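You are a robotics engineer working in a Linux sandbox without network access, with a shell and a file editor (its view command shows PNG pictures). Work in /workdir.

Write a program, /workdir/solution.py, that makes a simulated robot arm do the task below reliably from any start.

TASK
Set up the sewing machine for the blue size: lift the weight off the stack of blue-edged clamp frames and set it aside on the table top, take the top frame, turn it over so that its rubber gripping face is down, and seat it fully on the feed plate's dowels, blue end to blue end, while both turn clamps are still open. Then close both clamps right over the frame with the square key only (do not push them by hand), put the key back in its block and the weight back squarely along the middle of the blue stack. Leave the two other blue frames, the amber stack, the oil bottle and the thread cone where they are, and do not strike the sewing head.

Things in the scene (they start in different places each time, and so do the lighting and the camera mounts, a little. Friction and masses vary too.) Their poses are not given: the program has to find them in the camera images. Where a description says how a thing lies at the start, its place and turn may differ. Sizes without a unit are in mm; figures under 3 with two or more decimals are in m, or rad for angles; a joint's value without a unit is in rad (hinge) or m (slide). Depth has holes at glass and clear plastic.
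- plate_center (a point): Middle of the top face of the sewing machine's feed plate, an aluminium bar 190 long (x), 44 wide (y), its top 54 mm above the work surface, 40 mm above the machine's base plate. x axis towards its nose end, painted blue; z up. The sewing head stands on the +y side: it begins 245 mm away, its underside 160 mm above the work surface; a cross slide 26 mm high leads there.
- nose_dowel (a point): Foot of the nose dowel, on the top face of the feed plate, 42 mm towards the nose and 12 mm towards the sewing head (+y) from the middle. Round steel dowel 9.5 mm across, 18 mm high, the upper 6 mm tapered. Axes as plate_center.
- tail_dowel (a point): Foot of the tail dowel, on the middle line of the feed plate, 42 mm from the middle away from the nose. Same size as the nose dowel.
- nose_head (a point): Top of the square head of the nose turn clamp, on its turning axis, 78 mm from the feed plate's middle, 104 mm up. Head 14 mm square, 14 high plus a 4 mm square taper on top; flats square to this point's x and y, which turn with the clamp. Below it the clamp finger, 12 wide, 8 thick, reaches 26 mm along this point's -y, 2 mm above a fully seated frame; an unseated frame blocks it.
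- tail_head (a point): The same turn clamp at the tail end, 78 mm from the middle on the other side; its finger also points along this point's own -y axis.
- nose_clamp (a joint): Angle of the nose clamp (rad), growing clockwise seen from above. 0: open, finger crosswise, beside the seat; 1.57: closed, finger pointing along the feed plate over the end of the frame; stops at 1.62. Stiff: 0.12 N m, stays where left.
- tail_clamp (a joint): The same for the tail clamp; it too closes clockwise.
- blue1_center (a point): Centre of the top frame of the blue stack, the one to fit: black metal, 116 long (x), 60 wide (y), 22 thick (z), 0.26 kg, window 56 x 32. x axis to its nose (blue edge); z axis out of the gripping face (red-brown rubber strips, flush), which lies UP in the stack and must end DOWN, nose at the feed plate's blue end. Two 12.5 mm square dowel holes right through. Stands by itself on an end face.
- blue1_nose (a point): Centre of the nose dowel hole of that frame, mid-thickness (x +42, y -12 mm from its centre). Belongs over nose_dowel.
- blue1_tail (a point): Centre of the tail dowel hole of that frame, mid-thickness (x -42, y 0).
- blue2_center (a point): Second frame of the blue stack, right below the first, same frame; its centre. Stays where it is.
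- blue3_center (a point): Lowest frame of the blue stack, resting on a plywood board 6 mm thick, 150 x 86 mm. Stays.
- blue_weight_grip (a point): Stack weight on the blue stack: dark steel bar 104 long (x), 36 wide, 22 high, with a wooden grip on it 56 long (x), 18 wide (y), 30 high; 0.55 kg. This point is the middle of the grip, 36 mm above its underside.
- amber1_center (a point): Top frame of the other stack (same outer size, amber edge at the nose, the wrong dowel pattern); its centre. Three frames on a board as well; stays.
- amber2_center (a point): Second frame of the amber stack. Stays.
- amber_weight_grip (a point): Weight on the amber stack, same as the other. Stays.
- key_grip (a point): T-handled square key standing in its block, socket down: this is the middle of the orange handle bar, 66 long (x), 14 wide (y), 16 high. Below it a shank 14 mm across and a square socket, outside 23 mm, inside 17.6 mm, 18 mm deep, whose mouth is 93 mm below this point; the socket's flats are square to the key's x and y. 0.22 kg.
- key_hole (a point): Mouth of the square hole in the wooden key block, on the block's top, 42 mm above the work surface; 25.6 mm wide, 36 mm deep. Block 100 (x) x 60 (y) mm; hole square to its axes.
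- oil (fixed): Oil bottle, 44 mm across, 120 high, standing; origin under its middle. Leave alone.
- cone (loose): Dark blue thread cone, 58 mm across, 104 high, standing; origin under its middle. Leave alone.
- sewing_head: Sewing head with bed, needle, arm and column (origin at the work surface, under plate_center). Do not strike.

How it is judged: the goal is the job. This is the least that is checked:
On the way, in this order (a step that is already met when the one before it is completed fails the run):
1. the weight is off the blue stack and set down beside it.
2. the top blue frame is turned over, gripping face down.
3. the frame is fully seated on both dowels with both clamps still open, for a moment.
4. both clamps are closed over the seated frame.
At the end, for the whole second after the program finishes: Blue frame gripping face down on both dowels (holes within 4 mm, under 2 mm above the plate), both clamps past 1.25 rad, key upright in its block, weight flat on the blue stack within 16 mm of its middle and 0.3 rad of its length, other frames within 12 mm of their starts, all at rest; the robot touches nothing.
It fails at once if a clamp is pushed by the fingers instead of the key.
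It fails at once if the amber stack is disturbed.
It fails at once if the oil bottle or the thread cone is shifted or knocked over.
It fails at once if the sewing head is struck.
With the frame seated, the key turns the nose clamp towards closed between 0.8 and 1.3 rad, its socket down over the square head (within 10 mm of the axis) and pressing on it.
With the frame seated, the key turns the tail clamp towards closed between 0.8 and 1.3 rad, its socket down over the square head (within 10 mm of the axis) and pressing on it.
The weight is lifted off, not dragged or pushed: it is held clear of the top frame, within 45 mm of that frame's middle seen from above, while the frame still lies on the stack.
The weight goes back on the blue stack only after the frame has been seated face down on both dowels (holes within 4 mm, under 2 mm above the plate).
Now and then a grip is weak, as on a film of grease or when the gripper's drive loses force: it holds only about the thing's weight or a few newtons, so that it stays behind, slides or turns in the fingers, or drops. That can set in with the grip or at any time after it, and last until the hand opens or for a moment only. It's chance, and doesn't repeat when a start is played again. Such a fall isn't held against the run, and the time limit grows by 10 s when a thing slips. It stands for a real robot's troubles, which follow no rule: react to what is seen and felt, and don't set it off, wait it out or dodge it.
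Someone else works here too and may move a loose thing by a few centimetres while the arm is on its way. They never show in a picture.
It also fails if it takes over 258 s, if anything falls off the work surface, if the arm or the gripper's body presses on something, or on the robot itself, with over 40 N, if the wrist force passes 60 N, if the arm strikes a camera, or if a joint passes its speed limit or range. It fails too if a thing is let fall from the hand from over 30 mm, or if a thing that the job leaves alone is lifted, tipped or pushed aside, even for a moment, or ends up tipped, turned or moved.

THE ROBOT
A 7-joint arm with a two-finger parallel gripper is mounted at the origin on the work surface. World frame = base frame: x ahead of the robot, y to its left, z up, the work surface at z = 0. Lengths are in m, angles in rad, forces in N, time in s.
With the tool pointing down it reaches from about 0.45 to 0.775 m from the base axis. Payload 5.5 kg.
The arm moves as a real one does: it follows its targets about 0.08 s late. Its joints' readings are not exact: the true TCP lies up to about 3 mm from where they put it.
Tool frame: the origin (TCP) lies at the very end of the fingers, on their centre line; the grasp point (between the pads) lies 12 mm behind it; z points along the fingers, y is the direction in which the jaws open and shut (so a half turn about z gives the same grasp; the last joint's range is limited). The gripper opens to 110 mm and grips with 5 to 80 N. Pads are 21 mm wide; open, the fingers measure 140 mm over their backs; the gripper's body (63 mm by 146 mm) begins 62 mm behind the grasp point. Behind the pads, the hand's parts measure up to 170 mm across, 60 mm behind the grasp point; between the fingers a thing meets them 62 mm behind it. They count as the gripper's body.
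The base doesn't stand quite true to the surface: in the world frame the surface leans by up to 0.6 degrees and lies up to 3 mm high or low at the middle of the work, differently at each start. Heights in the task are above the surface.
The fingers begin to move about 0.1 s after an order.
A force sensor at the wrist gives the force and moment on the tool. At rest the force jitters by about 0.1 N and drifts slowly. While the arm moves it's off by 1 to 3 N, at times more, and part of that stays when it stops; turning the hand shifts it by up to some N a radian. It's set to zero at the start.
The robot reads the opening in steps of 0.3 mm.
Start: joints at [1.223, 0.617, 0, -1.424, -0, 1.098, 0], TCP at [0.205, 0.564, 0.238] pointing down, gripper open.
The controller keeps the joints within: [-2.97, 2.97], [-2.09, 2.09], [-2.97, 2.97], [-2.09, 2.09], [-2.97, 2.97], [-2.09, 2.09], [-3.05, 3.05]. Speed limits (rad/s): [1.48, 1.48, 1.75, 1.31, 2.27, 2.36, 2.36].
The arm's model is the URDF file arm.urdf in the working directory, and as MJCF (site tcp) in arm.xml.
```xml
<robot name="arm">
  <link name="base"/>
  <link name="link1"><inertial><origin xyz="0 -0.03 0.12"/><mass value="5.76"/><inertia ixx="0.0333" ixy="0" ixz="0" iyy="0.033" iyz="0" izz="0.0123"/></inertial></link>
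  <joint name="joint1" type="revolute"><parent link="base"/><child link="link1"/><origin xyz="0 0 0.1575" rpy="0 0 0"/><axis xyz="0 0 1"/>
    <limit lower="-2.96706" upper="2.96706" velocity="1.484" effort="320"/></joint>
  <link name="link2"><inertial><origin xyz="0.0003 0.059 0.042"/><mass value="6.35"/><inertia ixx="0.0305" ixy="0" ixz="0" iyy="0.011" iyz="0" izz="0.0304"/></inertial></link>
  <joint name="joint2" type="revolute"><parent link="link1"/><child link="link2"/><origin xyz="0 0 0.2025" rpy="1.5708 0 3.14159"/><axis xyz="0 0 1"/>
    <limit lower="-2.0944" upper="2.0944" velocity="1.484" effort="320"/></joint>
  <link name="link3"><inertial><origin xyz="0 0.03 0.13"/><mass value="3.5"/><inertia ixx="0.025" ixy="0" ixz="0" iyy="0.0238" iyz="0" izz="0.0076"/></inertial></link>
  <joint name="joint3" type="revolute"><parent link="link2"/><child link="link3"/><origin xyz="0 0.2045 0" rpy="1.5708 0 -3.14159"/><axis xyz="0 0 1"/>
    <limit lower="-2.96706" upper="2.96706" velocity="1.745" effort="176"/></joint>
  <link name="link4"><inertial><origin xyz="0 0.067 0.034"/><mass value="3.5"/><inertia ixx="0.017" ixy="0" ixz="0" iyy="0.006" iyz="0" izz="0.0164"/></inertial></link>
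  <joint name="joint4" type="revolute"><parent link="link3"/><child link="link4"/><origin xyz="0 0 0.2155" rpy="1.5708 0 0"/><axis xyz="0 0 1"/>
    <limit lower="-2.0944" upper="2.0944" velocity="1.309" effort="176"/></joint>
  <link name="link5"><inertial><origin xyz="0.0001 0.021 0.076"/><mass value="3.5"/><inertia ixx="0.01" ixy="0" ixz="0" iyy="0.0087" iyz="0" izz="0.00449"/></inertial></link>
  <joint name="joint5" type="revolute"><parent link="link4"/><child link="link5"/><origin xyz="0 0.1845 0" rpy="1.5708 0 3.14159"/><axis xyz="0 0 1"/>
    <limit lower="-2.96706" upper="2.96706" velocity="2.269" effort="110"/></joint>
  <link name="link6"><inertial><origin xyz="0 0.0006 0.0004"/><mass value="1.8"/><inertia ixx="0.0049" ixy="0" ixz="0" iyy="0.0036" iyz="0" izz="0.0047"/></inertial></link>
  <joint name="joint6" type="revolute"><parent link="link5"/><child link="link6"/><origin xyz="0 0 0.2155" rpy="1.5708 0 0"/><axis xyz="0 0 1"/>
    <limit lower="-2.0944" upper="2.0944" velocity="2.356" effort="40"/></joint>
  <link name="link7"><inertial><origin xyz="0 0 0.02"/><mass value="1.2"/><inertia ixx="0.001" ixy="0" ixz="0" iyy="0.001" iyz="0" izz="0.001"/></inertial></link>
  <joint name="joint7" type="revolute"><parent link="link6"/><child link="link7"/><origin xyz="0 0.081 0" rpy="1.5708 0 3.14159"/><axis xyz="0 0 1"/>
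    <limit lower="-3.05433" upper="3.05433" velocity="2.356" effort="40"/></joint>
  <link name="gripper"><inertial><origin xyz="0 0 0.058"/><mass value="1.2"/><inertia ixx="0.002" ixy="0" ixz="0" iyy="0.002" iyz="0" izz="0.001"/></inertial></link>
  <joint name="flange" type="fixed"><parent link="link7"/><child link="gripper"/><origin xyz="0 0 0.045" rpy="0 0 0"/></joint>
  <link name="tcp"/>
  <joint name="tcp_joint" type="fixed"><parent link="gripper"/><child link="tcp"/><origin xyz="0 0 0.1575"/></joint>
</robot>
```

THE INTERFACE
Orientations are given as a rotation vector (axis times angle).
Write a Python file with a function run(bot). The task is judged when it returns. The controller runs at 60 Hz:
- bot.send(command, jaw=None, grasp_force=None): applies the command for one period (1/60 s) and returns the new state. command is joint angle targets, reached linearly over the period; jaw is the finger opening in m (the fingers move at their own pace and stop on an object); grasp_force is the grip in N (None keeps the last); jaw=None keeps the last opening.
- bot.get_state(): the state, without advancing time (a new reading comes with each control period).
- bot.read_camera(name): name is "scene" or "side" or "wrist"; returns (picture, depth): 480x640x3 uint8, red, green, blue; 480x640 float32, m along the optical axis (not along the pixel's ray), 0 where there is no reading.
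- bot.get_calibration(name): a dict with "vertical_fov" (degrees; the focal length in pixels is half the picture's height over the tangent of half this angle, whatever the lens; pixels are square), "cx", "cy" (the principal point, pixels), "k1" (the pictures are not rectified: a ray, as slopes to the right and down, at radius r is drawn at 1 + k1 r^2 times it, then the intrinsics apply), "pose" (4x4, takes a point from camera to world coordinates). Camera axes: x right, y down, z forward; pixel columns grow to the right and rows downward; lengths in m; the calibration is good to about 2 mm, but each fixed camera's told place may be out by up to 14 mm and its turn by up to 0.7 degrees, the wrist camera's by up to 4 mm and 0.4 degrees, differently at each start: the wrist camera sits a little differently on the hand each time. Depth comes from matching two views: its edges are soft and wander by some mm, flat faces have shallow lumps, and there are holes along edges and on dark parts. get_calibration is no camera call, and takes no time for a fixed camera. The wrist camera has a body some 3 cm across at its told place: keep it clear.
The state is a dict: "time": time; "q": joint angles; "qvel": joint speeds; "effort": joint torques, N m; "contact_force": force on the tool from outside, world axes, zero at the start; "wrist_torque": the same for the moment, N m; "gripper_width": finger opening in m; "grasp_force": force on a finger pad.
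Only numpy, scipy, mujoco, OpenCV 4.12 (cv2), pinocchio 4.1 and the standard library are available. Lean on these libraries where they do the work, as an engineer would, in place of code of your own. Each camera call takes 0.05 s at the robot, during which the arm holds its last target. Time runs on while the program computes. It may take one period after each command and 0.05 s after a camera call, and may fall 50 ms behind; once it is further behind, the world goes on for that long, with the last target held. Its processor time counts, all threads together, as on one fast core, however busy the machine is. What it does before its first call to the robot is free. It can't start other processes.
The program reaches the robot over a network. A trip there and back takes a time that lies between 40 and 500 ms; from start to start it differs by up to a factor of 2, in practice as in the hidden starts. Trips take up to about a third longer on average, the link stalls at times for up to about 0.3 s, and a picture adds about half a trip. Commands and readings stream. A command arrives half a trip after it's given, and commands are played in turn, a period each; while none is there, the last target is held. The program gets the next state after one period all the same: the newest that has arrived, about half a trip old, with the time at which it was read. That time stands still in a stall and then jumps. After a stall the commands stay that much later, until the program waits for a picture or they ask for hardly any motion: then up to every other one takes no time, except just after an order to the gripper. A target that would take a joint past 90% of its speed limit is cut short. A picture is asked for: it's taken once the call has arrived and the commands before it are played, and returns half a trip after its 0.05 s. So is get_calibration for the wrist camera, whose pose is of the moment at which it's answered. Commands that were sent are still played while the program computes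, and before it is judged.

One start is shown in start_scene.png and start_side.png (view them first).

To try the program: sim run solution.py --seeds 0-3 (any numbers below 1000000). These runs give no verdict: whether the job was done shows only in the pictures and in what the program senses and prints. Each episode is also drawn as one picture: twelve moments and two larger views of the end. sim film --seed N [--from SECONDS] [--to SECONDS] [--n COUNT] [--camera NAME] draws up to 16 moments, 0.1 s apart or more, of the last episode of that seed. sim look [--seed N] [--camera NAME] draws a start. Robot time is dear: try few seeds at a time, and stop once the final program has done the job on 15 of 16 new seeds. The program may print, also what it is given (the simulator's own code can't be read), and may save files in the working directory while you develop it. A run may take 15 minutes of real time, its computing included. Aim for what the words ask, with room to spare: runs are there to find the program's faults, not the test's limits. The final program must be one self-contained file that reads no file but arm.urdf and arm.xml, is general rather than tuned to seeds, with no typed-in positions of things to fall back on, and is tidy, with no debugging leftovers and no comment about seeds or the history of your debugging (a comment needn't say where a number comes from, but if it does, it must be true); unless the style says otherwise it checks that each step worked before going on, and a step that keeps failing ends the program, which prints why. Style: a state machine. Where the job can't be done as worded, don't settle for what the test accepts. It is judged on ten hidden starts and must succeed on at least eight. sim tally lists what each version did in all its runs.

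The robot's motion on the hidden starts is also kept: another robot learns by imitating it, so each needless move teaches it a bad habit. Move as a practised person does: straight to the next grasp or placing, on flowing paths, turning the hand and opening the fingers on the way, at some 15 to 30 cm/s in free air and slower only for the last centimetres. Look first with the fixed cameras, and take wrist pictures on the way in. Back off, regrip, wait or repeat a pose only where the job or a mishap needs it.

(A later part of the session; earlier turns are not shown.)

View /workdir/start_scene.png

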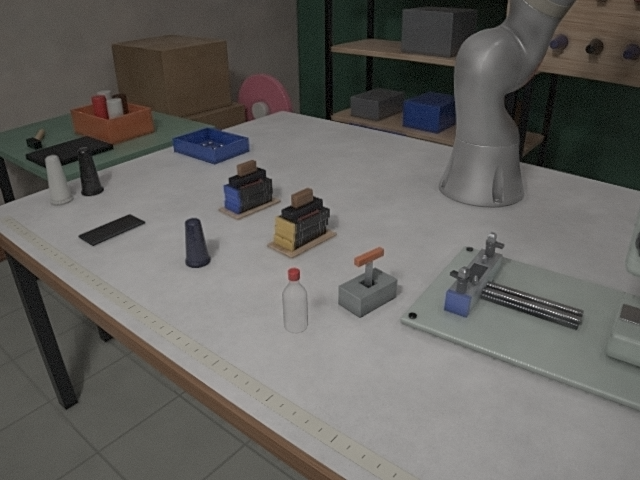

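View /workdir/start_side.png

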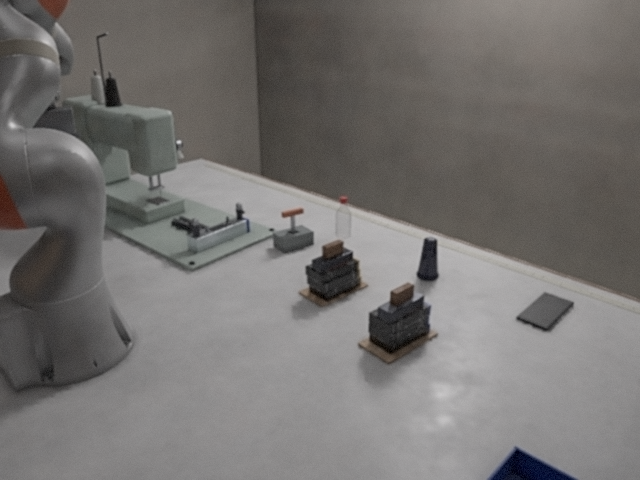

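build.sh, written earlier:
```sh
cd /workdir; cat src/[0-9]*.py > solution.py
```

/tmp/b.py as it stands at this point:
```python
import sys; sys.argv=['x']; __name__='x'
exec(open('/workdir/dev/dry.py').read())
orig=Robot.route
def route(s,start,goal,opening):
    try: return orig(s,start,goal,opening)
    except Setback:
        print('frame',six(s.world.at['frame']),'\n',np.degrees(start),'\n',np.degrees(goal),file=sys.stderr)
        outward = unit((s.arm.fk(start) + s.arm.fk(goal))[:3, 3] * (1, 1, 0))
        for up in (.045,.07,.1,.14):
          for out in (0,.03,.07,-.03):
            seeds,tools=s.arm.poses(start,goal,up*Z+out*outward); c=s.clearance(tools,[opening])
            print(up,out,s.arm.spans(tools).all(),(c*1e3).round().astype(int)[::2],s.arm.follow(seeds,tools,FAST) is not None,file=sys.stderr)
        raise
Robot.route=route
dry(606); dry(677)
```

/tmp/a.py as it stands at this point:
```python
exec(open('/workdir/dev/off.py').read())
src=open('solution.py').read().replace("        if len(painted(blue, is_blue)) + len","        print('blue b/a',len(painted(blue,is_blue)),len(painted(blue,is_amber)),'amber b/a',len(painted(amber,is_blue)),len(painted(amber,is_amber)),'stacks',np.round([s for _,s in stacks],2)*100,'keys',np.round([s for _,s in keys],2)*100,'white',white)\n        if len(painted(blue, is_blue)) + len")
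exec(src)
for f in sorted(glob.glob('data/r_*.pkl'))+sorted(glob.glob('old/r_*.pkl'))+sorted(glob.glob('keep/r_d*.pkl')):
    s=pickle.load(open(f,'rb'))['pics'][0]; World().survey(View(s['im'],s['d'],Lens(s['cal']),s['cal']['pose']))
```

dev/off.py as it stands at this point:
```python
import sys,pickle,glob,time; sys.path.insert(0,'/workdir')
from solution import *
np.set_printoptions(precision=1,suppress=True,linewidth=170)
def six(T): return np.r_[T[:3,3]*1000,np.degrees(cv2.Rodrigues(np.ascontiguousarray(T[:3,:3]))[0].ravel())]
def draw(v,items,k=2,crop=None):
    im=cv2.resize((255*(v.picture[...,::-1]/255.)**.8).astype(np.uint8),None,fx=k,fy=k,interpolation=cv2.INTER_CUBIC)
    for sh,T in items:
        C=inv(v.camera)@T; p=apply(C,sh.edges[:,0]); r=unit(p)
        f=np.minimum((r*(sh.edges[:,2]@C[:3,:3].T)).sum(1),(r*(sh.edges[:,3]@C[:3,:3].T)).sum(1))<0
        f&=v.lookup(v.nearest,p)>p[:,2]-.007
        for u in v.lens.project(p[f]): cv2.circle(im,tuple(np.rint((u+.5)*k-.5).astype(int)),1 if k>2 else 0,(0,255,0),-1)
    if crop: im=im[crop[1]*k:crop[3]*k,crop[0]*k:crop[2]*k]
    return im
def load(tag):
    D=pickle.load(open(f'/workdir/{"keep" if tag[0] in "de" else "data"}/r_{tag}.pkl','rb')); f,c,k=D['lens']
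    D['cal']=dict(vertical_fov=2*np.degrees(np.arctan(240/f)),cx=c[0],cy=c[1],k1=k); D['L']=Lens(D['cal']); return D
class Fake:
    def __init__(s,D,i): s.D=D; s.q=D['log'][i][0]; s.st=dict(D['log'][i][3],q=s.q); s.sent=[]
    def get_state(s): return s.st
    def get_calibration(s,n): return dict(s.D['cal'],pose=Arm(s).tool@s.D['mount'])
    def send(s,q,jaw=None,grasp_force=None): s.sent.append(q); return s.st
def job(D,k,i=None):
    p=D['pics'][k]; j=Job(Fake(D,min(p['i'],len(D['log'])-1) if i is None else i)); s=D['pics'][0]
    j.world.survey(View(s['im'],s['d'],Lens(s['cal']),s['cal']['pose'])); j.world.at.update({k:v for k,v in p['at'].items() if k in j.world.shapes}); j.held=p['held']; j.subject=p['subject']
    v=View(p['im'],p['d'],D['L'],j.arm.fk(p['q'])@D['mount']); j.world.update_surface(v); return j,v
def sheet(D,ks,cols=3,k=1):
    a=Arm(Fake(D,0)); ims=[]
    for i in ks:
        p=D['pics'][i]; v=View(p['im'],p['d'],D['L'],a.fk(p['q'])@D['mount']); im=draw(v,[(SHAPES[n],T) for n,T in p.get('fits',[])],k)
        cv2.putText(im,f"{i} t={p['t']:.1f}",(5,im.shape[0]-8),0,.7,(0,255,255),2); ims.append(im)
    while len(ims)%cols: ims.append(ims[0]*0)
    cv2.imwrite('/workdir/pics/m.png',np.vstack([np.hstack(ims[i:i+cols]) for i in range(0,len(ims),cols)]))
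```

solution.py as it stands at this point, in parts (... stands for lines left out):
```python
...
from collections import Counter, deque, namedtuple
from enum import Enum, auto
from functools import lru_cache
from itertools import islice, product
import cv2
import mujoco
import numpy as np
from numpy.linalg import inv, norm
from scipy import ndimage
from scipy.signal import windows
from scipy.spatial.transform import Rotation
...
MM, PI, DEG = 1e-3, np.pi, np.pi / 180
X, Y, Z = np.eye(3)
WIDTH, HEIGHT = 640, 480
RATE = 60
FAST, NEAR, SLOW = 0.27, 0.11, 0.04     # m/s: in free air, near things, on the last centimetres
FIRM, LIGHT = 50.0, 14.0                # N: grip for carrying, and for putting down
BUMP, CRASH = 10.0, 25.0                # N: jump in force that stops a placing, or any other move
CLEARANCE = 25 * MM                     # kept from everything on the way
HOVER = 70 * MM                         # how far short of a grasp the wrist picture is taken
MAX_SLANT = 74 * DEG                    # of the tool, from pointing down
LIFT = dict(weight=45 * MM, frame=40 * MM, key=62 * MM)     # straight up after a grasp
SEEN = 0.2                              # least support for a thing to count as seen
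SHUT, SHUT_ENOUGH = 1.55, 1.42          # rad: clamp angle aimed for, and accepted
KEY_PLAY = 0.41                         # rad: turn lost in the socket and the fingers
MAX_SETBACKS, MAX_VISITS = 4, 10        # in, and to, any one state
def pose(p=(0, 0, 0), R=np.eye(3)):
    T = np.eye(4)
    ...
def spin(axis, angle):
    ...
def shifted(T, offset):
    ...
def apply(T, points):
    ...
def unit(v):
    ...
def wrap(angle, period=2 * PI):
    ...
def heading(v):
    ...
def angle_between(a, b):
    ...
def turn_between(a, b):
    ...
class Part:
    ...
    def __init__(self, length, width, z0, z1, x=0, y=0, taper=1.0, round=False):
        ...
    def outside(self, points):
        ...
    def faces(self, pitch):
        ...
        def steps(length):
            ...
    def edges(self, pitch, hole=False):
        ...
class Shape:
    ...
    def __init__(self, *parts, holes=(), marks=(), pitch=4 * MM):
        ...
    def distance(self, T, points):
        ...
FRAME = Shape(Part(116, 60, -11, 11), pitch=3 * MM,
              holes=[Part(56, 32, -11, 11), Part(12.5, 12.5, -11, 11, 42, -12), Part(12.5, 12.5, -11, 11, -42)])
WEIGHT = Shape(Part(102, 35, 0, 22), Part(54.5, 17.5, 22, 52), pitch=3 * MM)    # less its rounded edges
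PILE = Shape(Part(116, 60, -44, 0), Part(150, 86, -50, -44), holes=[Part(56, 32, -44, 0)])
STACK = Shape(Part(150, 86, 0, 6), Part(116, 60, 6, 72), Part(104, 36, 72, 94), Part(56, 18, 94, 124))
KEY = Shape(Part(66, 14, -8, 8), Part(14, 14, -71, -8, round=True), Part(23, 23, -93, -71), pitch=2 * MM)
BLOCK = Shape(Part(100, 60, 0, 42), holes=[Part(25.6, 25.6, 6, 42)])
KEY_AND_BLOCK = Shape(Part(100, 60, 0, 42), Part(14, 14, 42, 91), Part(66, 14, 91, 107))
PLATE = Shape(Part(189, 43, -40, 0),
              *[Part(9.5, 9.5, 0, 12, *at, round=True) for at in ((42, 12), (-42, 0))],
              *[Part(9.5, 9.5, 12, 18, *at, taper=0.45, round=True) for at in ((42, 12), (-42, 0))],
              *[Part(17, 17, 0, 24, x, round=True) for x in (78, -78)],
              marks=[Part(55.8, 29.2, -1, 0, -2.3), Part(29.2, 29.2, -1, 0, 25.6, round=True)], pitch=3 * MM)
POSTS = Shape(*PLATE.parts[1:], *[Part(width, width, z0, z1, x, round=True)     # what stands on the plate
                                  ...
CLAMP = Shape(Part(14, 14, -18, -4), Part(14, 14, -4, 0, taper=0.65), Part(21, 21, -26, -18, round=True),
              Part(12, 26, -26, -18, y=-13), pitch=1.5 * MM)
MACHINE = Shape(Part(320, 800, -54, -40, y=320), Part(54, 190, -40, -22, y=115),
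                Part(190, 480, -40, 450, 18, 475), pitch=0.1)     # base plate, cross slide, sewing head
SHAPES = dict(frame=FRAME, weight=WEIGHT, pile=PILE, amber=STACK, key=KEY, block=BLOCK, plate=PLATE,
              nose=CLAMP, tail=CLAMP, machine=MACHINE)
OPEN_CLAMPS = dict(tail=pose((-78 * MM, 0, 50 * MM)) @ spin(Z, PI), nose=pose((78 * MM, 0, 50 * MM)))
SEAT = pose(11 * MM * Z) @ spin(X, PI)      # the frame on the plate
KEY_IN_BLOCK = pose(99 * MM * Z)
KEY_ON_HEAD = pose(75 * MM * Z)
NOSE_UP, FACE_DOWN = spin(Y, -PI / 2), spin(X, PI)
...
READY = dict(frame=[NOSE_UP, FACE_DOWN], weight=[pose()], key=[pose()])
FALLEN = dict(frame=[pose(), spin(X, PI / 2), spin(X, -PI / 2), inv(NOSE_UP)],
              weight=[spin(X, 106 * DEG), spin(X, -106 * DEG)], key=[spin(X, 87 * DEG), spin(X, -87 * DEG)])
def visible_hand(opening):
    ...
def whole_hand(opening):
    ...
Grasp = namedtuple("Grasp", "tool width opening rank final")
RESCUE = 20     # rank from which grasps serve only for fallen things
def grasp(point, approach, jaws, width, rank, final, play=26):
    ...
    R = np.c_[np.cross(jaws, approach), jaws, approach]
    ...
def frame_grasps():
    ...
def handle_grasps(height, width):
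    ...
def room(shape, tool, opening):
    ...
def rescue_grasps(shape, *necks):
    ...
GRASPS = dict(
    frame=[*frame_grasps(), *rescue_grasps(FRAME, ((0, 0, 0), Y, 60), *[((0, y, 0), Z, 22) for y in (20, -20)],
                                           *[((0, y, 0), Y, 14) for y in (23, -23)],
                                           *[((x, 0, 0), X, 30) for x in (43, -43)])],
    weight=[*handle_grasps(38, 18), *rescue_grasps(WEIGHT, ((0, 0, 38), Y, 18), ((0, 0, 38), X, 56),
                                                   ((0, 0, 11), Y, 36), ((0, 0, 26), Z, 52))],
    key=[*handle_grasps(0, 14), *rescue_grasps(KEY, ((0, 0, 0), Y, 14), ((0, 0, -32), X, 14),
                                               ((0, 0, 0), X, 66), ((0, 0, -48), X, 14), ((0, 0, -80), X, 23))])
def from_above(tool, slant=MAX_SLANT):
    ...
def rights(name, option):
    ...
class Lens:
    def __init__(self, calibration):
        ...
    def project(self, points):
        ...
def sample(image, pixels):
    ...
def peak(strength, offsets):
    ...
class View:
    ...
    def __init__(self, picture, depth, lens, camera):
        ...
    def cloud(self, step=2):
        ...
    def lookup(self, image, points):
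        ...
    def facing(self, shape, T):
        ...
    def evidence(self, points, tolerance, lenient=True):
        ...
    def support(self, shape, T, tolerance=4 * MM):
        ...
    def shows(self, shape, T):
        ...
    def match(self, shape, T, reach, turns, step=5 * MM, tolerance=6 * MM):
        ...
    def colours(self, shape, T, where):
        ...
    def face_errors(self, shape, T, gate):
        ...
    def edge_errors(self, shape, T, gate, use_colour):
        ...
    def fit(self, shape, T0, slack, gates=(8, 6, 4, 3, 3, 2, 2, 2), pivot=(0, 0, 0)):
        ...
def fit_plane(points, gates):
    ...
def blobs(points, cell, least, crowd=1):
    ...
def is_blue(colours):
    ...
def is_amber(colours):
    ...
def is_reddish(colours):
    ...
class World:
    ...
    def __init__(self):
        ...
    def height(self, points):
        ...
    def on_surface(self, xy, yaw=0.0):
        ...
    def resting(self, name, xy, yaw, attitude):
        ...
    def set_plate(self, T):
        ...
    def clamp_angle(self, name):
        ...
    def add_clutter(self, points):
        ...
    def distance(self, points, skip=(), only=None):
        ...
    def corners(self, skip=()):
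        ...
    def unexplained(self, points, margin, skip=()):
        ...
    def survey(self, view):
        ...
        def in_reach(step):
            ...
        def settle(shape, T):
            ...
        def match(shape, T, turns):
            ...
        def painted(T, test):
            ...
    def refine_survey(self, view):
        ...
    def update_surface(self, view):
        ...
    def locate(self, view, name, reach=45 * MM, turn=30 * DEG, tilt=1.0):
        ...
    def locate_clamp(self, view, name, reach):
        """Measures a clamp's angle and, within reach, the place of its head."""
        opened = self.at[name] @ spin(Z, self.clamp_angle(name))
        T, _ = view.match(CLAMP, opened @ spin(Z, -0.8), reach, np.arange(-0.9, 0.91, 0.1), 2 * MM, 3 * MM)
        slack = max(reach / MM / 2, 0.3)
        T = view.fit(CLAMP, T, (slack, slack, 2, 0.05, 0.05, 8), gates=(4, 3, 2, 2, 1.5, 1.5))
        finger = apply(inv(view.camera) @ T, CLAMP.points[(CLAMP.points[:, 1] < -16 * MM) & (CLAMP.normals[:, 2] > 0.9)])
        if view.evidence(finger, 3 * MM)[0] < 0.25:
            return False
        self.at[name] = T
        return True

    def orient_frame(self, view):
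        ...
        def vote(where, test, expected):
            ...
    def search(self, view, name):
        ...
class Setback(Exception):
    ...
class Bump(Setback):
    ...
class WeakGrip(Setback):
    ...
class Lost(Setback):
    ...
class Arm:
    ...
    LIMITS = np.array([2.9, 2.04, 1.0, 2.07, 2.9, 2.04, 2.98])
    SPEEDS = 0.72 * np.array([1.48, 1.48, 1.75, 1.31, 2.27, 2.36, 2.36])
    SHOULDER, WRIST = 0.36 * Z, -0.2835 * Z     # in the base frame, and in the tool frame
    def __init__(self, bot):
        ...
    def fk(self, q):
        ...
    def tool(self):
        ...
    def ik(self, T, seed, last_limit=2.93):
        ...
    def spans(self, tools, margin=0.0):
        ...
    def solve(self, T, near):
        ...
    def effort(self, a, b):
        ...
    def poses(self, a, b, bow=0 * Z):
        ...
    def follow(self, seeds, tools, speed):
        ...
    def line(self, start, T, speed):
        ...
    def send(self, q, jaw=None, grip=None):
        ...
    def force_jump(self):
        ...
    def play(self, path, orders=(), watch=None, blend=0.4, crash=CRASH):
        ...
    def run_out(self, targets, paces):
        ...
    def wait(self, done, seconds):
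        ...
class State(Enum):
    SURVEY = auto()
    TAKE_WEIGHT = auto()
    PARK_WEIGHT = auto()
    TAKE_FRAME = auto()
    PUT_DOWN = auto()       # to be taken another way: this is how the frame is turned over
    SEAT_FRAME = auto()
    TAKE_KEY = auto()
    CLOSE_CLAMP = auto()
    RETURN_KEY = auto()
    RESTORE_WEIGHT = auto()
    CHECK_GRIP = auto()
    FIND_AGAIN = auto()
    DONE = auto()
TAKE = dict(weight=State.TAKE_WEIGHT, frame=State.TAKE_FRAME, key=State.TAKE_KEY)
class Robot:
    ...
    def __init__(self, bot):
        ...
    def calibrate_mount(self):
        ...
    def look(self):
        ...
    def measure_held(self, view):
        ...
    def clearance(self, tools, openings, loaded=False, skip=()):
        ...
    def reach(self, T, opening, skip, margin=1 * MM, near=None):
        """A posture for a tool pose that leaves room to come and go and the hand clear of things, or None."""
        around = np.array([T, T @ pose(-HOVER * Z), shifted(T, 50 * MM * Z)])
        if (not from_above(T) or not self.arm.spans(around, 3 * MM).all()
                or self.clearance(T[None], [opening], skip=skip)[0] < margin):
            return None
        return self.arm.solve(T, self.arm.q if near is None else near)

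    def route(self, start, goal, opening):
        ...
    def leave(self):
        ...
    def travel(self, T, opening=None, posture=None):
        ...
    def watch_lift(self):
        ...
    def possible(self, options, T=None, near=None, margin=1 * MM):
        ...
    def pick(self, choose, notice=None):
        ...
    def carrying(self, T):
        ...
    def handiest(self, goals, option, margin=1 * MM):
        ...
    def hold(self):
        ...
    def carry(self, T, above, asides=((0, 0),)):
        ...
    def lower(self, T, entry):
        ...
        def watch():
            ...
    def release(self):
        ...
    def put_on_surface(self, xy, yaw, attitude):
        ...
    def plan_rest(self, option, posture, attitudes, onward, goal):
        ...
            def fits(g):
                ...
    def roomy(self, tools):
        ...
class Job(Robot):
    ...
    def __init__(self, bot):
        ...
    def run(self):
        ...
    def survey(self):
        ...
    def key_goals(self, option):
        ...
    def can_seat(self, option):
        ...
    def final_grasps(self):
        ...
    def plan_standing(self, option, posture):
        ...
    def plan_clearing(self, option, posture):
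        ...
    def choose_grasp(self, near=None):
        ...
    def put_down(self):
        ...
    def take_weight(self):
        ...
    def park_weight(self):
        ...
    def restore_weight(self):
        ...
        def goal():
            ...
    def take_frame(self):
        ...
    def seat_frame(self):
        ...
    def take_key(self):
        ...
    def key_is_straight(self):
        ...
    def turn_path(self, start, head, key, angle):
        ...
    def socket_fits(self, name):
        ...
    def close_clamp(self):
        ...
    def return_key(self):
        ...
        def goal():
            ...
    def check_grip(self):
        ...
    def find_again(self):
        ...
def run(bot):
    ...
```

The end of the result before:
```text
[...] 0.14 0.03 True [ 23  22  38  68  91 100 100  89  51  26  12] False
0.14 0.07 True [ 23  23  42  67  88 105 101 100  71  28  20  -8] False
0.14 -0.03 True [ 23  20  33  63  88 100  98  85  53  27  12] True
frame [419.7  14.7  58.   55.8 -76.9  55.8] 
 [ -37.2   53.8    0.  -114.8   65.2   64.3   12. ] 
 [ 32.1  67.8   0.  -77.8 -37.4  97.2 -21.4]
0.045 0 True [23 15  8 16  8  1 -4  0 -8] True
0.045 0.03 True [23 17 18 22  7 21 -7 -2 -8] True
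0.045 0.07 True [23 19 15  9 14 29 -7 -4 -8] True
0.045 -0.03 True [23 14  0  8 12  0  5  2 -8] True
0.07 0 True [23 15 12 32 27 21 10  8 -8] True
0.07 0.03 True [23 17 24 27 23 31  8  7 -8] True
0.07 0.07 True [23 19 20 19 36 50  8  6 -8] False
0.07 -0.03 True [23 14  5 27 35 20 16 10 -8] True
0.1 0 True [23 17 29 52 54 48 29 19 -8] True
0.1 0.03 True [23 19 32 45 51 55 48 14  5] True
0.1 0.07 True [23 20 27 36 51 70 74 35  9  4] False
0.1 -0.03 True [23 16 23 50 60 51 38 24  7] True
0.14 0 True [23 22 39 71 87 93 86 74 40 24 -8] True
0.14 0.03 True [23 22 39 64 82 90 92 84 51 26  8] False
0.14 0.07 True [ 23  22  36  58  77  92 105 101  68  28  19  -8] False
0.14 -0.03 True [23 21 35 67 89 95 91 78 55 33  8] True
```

```bash
cd /workdir && python3 - <<'E'
exec(open('/workdir/dev/ed.py').read())
sub('60','or self.clearance(T[None], [opening], skip=skip)[0] < margin):','or self.clearance(around[:2], [opening], skip=skip).min() < margin):')
E
bash dev/build.sh; OMP_NUM_THREADS=1 python3 dev/dry.py 600 1000; awk 'length>120{print FILENAME": "FNR": "length}' solution.py; python3 -m pyflakes solution.py 2>&1 | head; python3 - <<'E'
import ast,re
s=open('/workdir/solution.py').read(); t=ast.parse(s)
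names=set()
for n in ast.walk(t):
    if isinstance(n,(ast.FunctionDef,ast.ClassDef)): names.add(n.name)
    elif isinstance(n,ast.Name) and isinstance(n.ctx,ast.Store): names.add(n.id)
    elif isinstance(n,ast.Attribute) and isinstance(n.ctx,ast.Store): names.add(n.attr)
    elif isinstance(n,ast.alias): names.add(n.name)
print([n for n in names if len(re.findall(r'\b'+n+r'\b',s))<2])
E
```

```text
(647, 15, [0, 3, 0, 0, 0, 0], 60.3, 1.1, 54, 0.72, '')
Counter({(0, 0, 0, 0, 0): 327, (0, 1, 0, 0, 0): 44, (0, 8, 0, 0, 0): 25, (0, 8, 1, 0, 0): 2, (0, 3, 0, 0, 0, 0): 1, (0, 1, 6, 0, 0): 1})
time [49.3 51.6 60.3] cpu [0.7 1.5] swivel [31.5 49.  57. ] speed 0.72
solution.py: 664: 121
['restore_weight', 'take_weight', 'seat_frame', 'check_grip', 'park_weight', 'close_clamp', 'return_key', 'take_frame', 'put_down', 'take_key', 'find_again']
```

```bash
cd /workdir && python3 - <<'E'
exec(open('/workdir/dev/ed.py').read())
sub('40','''        finger = apply(inv(view.camera) @ T, CLAMP.points[(CLAMP.points[:, 1] < -16 * MM) & (CLAMP.normals[:, 2] > 0.9)])
        if view.evidence(finger, 3 * MM)[0] < 0.25:''','''        finger = CLAMP.points[(CLAMP.points[:, 1] < -16 * MM) & (CLAMP.normals[:, 2] > 0.9)]
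        if view.evidence(apply(inv(view.camera) @ T, finger), 3 * MM)[0] < 0.25:''')
E
bash dev/build.sh; cat > /tmp/b.py <<'E'
import sys; __name__='x'
exec(open('/workdir/dev/dry.py').read())
def layout(f):
    s=pickle.load(open(f,'rb'))['pics'][0]; w=World(); w.survey(View(s['im'],s['d'],Lens(s['cal']),s['cal']['pose'])); return w
for f in sorted(glob.glob('data/r_*.pkl'))+sorted(glob.glob('old/r_*.pkl'))+sorted(glob.glob('keep/r_d*.pkl')): print(dry(f), '%.3f'%norm(layout(f).at['frame'][:2,3]))
E
python3 /tmp/b.py
```

```text
('data/r_1384.pkl', 13, [0, 0, 0, 0, 0], 50.1, 0.6, 42, 0.72, '') 0.599
('data/r_3595.pkl', 13, [0, 0, 0, 0, 0], 50.4, 0.5, 8, 0.72, '') 0.618
('data/r_4599.pkl', 13, [0, 0, 0, 0, 0], 51.8, 0.5, 56, 0.72, '') 0.650
('data/r_6038.pkl', 13, [0, 0, 0, 0, 0], 51.7, 1.0, 41, 0.72, '') 0.615
('data/r_6692.pkl', 13, [0, 0, 0, 0, 0], 51.7, 0.7, 7, 0.72, '') 0.578
('data/r_7002.pkl', 13, [0, 1, 0, 0, 0], 52.8, 0.5, 12, 0.72, '') 0.666
('data/r_7696.pkl', 13, [0, 0, 0, 0, 0], 50.1, 0.5, 13, 0.72, '') 0.594
('data/r_8539.pkl', 13, [0, 8, 0, 0, 0], 51.6, 1.1, 47, 0.72, '') 0.662
('old/r_0771.pkl', 13, [0, 0, 0, 0, 0], 51.9, 1.2, 52, 0.72, '') 0.645
('old/r_1020.pkl', 13, [0, 0, 0, 0, 0], 53.0, 0.8, 42, 0.72, '') 0.628
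('old/r_2683.pkl', 13, [0, 0, 0, 0, 0], 50.1, 0.5, 48, 0.72, '') 0.594
('old/r_4329.pkl', 13, [0, 0, 0, 0, 0], 51.9, 0.6, 42, 0.72, '') 0.633
('old/r_4676.pkl', 13, [0, 0, 0, 0, 0], 51.8, 0.7, 9, 0.72, '') 0.649
('old/r_5330.pkl', 13, [0, 0, 0, 0, 0], 52.8, 1.1, 32, 0.72, '') 0.564
('old/r_8008.pkl', 13, [0, 1, 0, 0, 0], 50.6, 0.7, 35, 0.72, '') 0.654
('old/r_8058.pkl', 13, [0, 0, 0, 0, 0], 52.0, 0.8, 43, 0.72, '') 0.622
('keep/r_d3765.pkl', 13, [0, 0, 0, 0, 0], 50.1, 0.7, 51, 0.72, '') 0.576
('keep/r_d5096.pkl', 13, [0, 8, 0, 0, 0], 52.9, 1.1, 18, 0.72, '') 0.672
('keep/r_d6425.pkl', 13, [0, 0, 0, 0, 0], 52.0, 0.8, 41, 0.72, '') 0.612
('keep/r_d7045.pkl', 13, [0, 0, 0, 0, 0], 50.1, 0.5, 29, 0.72, '') 0.593
```

```bash
cd /workdir && cat > /tmp/a.py <<'E'
exec(open('/workdir/dev/off.py').read())
for t in [f[7:11] for f in sorted(glob.glob('data/r_*.pkl'))]:
    D=load(t); P=D['pics']
    k=[k for k,p in enumerate(P) if any(n=='plate' for n,_ in p.get('fits',[]))][0]
    j,v=job(D,k); j.world.set_plate([T for n,T in P[k]['fits'] if n=='plate'][0]); ok=j.world.locate_clamp(v,'tail',6*MM); a=j.world.clamp_angle('tail')
    k2=[k for k,p in enumerate(P) if any(n=='tail' for n,_ in p.get('fits',[]))][0]
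    j.world.at['tail']=[T for n,T in P[k2]['fits'] if n=='tail'][0]
    print(t,ok,'tail before seating %.2f, before turning %.2f'%(a,j.world.clamp_angle('tail')))
E
python3 /tmp/a.py; sed -n '/^class State/,/# -- seeing/p' solution.py | head -50; grep -n -i "seed\|debug\|todo" solution.py
```

```text
1384 True tail before seating 0.09, before turning 0.09
3595 True tail before seating 0.25, before turning 0.28
4599 True tail before seating 0.16, before turning 0.16
6038 True tail before seating -0.12, before turning -0.11
6692 True tail before seating 0.08, before turning 0.10
7002 True tail before seating -0.02, before turning 0.02
7696 True tail before seating -0.07, before turning -0.07
8539 True tail before seating -0.08, before turning -0.05
class State(Enum):
    SURVEY = auto()
    TAKE_WEIGHT = auto()
    PARK_WEIGHT = auto()
    TAKE_FRAME = auto()
    PUT_DOWN = auto()       # to be taken another way: this is how the frame is turned over
    SEAT_FRAME = auto()
    TAKE_KEY = auto()
    CLOSE_CLAMP = auto()
    RETURN_KEY = auto()
    RESTORE_WEIGHT = auto()
    CHECK_GRIP = auto()
    FIND_AGAIN = auto()
    DONE = auto()


TAKE = dict(weight=State.TAKE_WEIGHT, frame=State.TAKE_FRAME, key=State.TAKE_KEY)


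class Robot:
    """Skills: looking, travelling clear of things, picking and placing."""

    def __init__(self, bot):
        self.bot, self.arm, self.world = bot, Arm(bot), World()
        calibration = bot.get_calibration("wrist")
        self.lens, self.mount = Lens(calibration), inv(self.arm.tool) @ calibration["pose"]
        self.subject = None     # name of the thing being handled
        self.held = None        # its pose in the tool frame, while it is in the hand
        self.grasp = None
        self.failed = []        # grasps that could not be reached or made
        self.lifted_from = None  # the tool's pose at the grasp, until the thing is on its way
        self.exit = []          # tool poses by which to leave before going anywhere else

    # -- seeing
591:        seeds = [self.on_surface(handle[:, :2].mean(0)) for handle in handles[:8]]
593:        stacks = [match(STACK, T, turns) for T in seeds]
595:        keys = [match(KEY_AND_BLOCK, T, turns) for k, T in enumerate(seeds) if k not in order]
758:    def ik(self, T, seed, last_limit=2.93):
759:        """Joint angles near the seed; the elbow swivels only to keep the last joint off its limit."""
760:        q, J = np.array(seed), np.zeros((6, 7))
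808:        seeds = a + shares * (b - a)
809:        tools = np.array([self.fk(q) for q in seeds])
812:        return seeds, tools
814:    def follow(self, seeds, tools, speed):
816:        path, last = [], seeds[0]
817:        for k in range(1, len(seeds)):
818:            seed = last + seeds[k] - seeds[k - 1]
819:            seed[2] = seeds[k, 2]
820:            q = self.ik(tools[k], seed, self.LIMITS[6])
1003:            seeds, tools = self.arm.poses(start, goal, bow)
1014:                path = self.arm.follow(seeds, tools, FAST)
```

```bash
cd /workdir && sed -i 's/\bseeds\b/spots/g' src/40_world.py && sed -i 's/\bseeds\b/postures/g; s/\bseed\b/guess/g' src/50_arm.py src/60_job.py && sed -i 's/Joint angles near the guess/Joint angles near a guess/' src/50_arm.py && bash dev/build.sh && awk 'length>120{print FNR}' solution.py; grep -ci seed solution.py; OMP_NUM_THREADS=1 python3 dev/dry.py 0 12; md5sum solution.py; sim run solution.py --seeds 100-107 2>&1
```

```text
0
Counter({(0, 0, 0, 0, 0): 10, (0, 1, 0, 0, 0): 1, (0, 8, 0, 0, 0): 1})
time [50.6 51.5 53. ] cpu [0.6 1. ] swivel [33.  40.8 49. ] speed 0.72
1213265affef950a5a73fee23795dd4c  solution.py
seed 100: ran (55.65 s, 0.45 s of it while the program computed)
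  peaks (forces smoothed over 0.04 s; joint_speed as a share of its limit): {'wrist_N': 20.39, 'joint_speed': 0.72}
  printed:
    The frame is seated and clamped; key and weight are back.
seed 101: ran (55.3 s, 0.46 s of it while the program computed)
  peaks (forces smoothed over 0.04 s; joint_speed as a share of its limit): {'wrist_N': 20.81, 'joint_speed': 0.72}
  printed:
    The frame is seated and clamped; key and weight are back.
seed 102: ran (54.92 s, 0.8 s of it while the program computed)
  peaks (forces smoothed over 0.04 s; joint_speed as a share of its limit): {'wrist_N': 18.9, 'joint_speed': 0.72}
  printed:
    The frame is seated and clamped; key and weight are back.
seed 103: ran (56.6 s, 0.83 s of it while the program computed)
  peaks (forces smoothed over 0.04 s; joint_speed as a share of its limit): {'wrist_N': 17.65, 'joint_speed': 0.72}
  printed:
    The frame is seated and clamped; key and weight are back.
seed 104: ran (54.57 s, 0.51 s of it while the program computed)
  peaks (forces smoothed over 0.04 s; joint_speed as a share of its limit): {'wrist_N': 14.52, 'joint_speed': 0.72}
  printed:
    The frame is seated and clamped; key and weight are back.
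seed 105: ran (57.64 s, 0.53 s of it while the program computed)
  peaks (forces smoothed over 0.04 s; joint_speed as a share of its limit): {'wrist_N': 29.73, 'joint_speed': 0.72}
  printed:
    The frame is seated and clamped; key and weight are back.
seed 106: ran (55.38 s, 0.78 s of it while the program computed)
  peaks (forces smoothed over 0.04 s; joint_speed as a share of its limit): {'wrist_N': 30.2, 'joint_speed': 0.72}
  printed:
    The frame is seated and clamped; key and weight are back.
seed 107: ran (56.48 s, 0.65 s of it while the program computed)
  peaks (forces smoothed over 0.04 s; joint_speed as a share of its limit): {'wrist_N': 15.25, 'joint_speed': 0.72}
  printed:
    The frame is seated and clamped; key and weight are back.
seed 100 drawn, picture: /workdir/pics/film_71_100.png
seed 101 drawn, picture: /workdir/pics/film_71_101.png
seed 102 drawn, picture: /workdir/pics/film_71_102.png
seed 103 drawn, picture: /workdir/pics/film_71_103.png
seed 104 drawn, picture: /workdir/pics/film_71_104.png
seed 105 drawn, picture: /workdir/pics/film_71_105.png
seed 106 drawn, picture: /workdir/pics/film_71_106.png
seed 107 drawn, picture: /workdir/pics/film_71_107.png
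8 run
```

```bash
cd /workdir && sim run solution.py --seeds 108-115 2>&1 | grep -v drawn; ls pics/film_*_1[01]?.png
```

View /workdir/pics/film_71_105.png

```text
seed 108: ran (55.95 s, 0.84 s of it while the program computed)
  peaks (forces smoothed over 0.04 s; joint_speed as a share of its limit): {'wrist_N': 8.29, 'joint_speed': 0.72}
  printed:
    The frame is seated and clamped; key and weight are back.
seed 109: ran (54.18 s, 0.67 s of it while the program computed)
  peaks (forces smoothed over 0.04 s; joint_speed as a share of its limit): {'wrist_N': 9.98, 'joint_speed': 0.72}
  printed:
    The frame is seated and clamped; key and weight are back.
seed 110: ran (54.37 s, 0.48 s of it while the program computed)
  peaks (forces smoothed over 0.04 s; joint_speed as a share of its limit): {'wrist_N': 9.83, 'joint_speed': 0.72}
  printed:
    29.6 s, CLOSE_CLAMP: the grip on the key is weak
    The frame is seated and clamped; key and weight are back.
seed 111: ran (53.66 s, 0.78 s of it while the program computed)
  peaks (forces smoothed over 0.04 s; joint_speed as a share of its limit): {'wrist_N': 16.31, 'joint_speed': 0.72}
  printed:
    The frame is seated and clamped; key and weight are back.
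seed 112: ran (58.11 s, 0.55 s of it while the program computed)
  peaks (forces smoothed over 0.04 s; joint_speed as a share of its limit): {'wrist_N': 16.07, 'joint_speed': 0.72}
  printed:
    21.3 s, SEAT_FRAME: the grip on the frame is weak
    The frame is seated and clamped; key and weight are back.
seed 113: ran (57.38 s, 0.57 s of it while the program computed)
  peaks (forces smoothed over 0.04 s; joint_speed as a share of its limit): {'wrist_N': 27.28, 'joint_speed': 0.72}
  printed:
    13.9 s, PUT_DOWN: the grip on the frame is weak
    The frame is seated and clamped; key and weight are back.
seed 114: ran (54.88 s, 0.64 s of it while the program computed)
  peaks (forces smoothed over 0.04 s; joint_speed as a share of its limit): {'wrist_N': 20.27, 'joint_speed': 0.72}
  printed:
    The frame is seated and clamped; key and weight are back.
seed 115: ran (54.72 s, 0.47 s of it while the program computed)
  peaks (forces smoothed over 0.04 s; joint_speed as a share of its limit): {'wrist_N': 7.06, 'joint_speed': 0.72}
  printed:
    The frame is seated and clamped; key and weight are back.
8 run
pics/film_71_100.png
pics/film_71_101.png
pics/film_71_102.png
pics/film_71_103.png
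pics/film_71_104.png
pics/film_71_105.png
pics/film_71_106.png
pics/film_71_107.png
pics/film_79_108.png
pics/film_79_109.png
pics/film_79_110.png
pics/film_79_111.png
pics/film_79_112.png
pics/film_79_113.png
pics/film_79_114.png
pics/film_79_115.png
```

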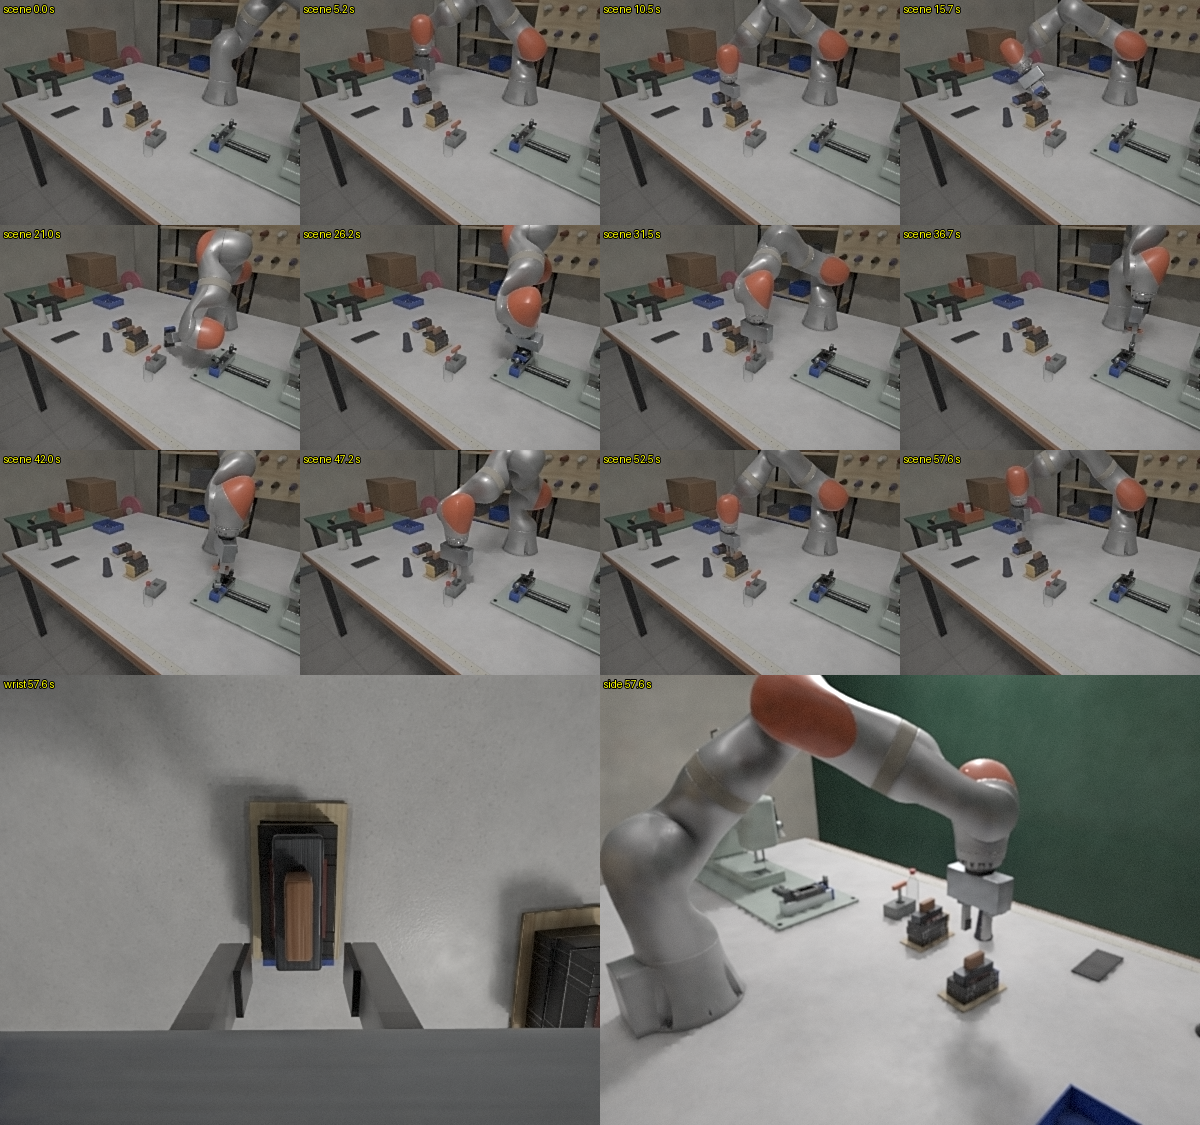

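```bash
cd /workdir && python3 - <<'E'
import cv2,glob,numpy as np
T=[]
for f in sorted(glob.glob('pics/film_7[19]_1??.png')):
    im=cv2.imread(f); w=cv2.resize(im[735:1035,190:410],(176,240)); s=cv2.resize(im[830:1020,750:1030],(354,240),interpolation=cv2.INTER_CUBIC)
    t=np.hstack([w,s]); cv2.putText(t,f[-7:-4],(4,20),0,.7,(0,255,255),2); T.append(t)
cv2.imwrite('pics/m.png',np.vstack([np.hstack(T[i:i+4]) for i in range(0,16,4)]))
E
sim tally | tail -12; md5sum solution.py; sim film --seed 113 --from 24 --to 46 --n 16 --camera wrist
```

View /workdir/pics/m.png

```text
version 1, dev/probe0.py: 8 runs, on seeds 0-7; peak wrist force 0 N, highest fall 0 mm, largest shift of a thing to be left alone 0 mm
version 2, dev/probe1.py: 3 runs, on seeds 0-2; peak wrist force 61 N, highest fall 0 mm, largest shift of a thing to be left alone 0 mm
version 3, dev/rec.py: 2 runs, on seeds 1; peak wrist force 15 N, highest fall 0 mm, largest shift of a thing to be left alone 0 mm
version 4, dev/rec.py: 4 runs, on seeds 2-5; peak wrist force 30 N, highest fall 0 mm, largest shift of a thing to be left alone 0 mm
version 5, dev/rec.py: 12 runs, on seeds 3-10; peak wrist force 46 N, highest fall 0 mm, largest shift of a thing to be left alone 0 mm
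version 6, dev/drop.py: 4 runs, on seeds 6-9; peak wrist force 8 N, highest fall 70 mm, largest shift of a thing to be left alone 0 mm
version 7, dev/drop.py: 8 runs, on seeds 6-9,12; peak wrist force 29 N, highest fall 72 mm, largest shift of a thing to be left alone 1 mm
version 8, dev/rec.py: 16 runs, on seeds 10-17,20-27; peak wrist force 41 N, highest fall 2 mm, largest shift of a thing to be left alone 0 mm
version 9, dev/move.py: 6 runs, on seeds 11,14-15; peak wrist force 20 N, highest fall 0 mm, largest shift of a thing to be left alone 0 mm
version 10, solution.py as it stands: 16 runs, on seeds 100-115; peak wrist force 30 N, highest fall 0 mm, largest shift of a thing to be left alone 0 mm
1213265affef950a5a73fee23795dd4c  solution.py
picture: /workdir/pics/part_1_113.png
```

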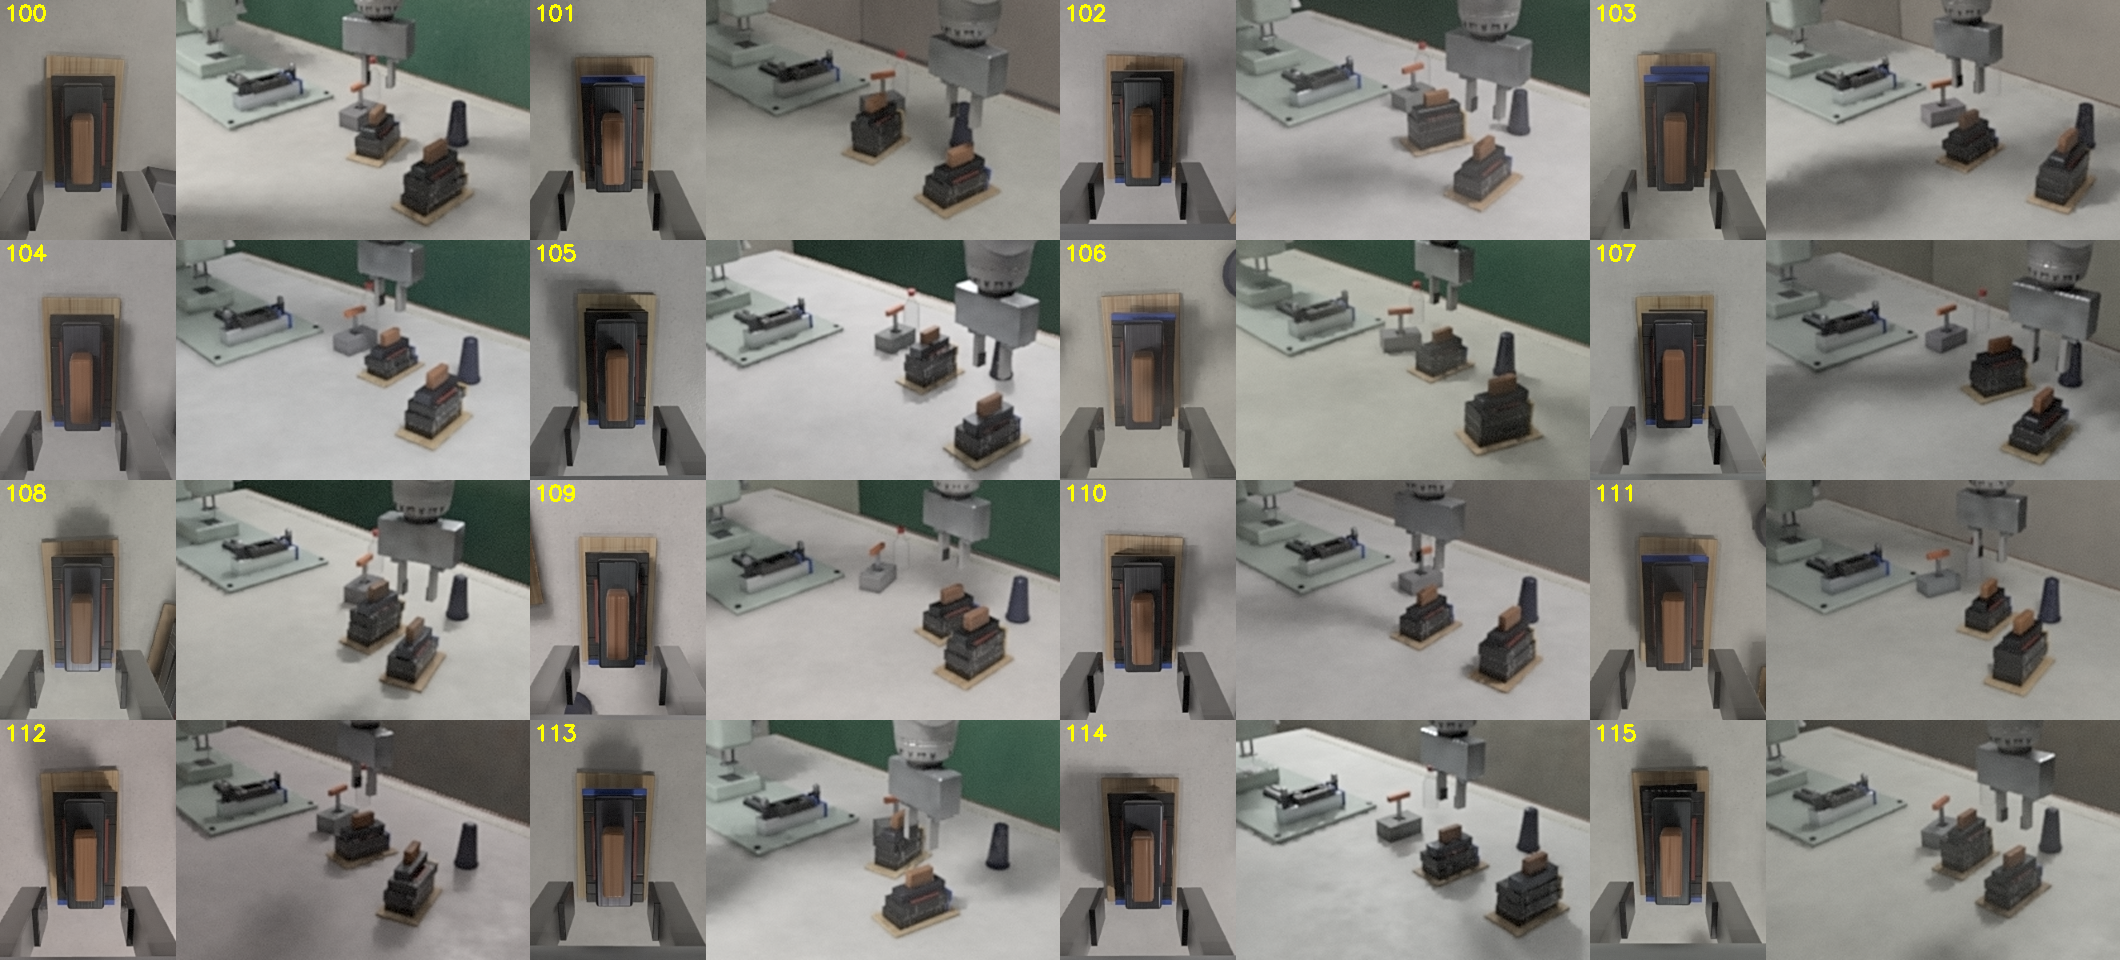

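View /workdir/pics/part_1_113.png

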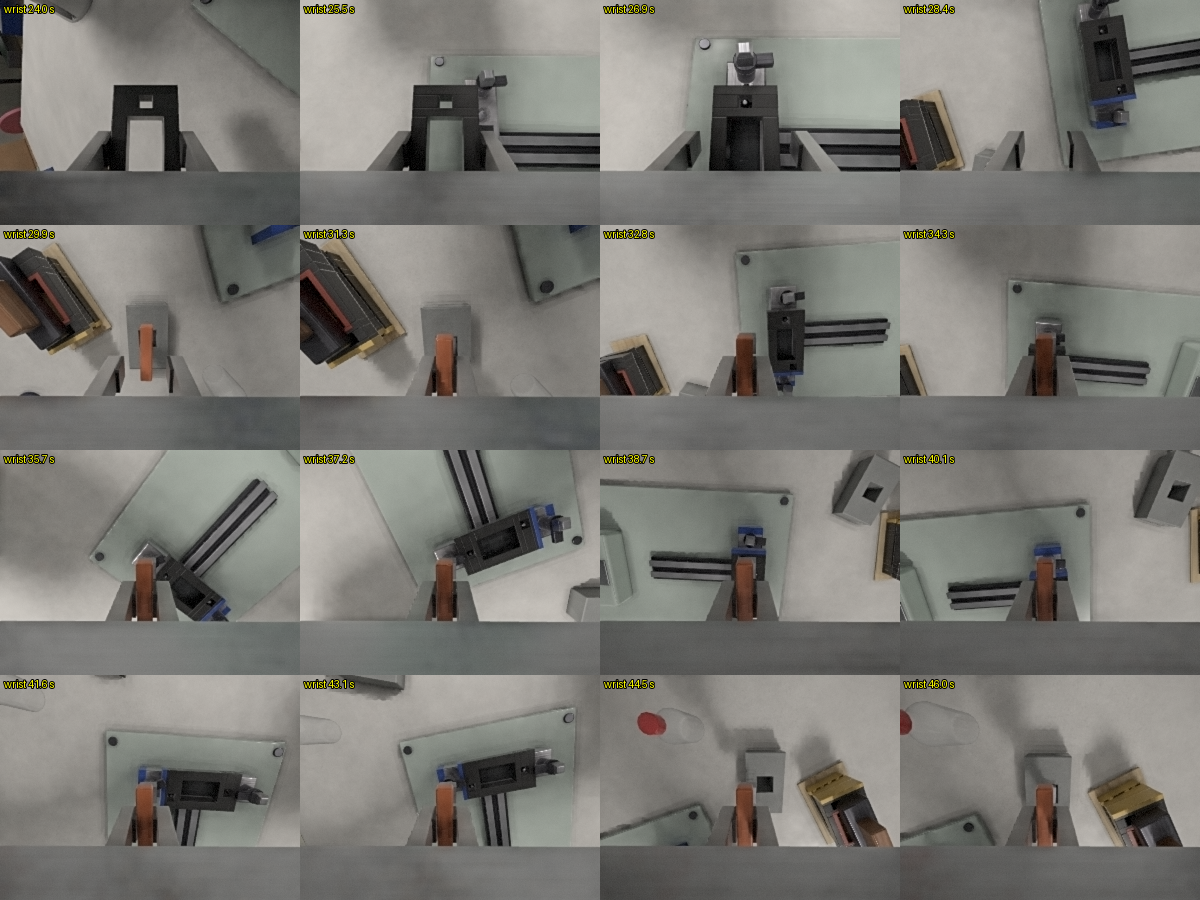

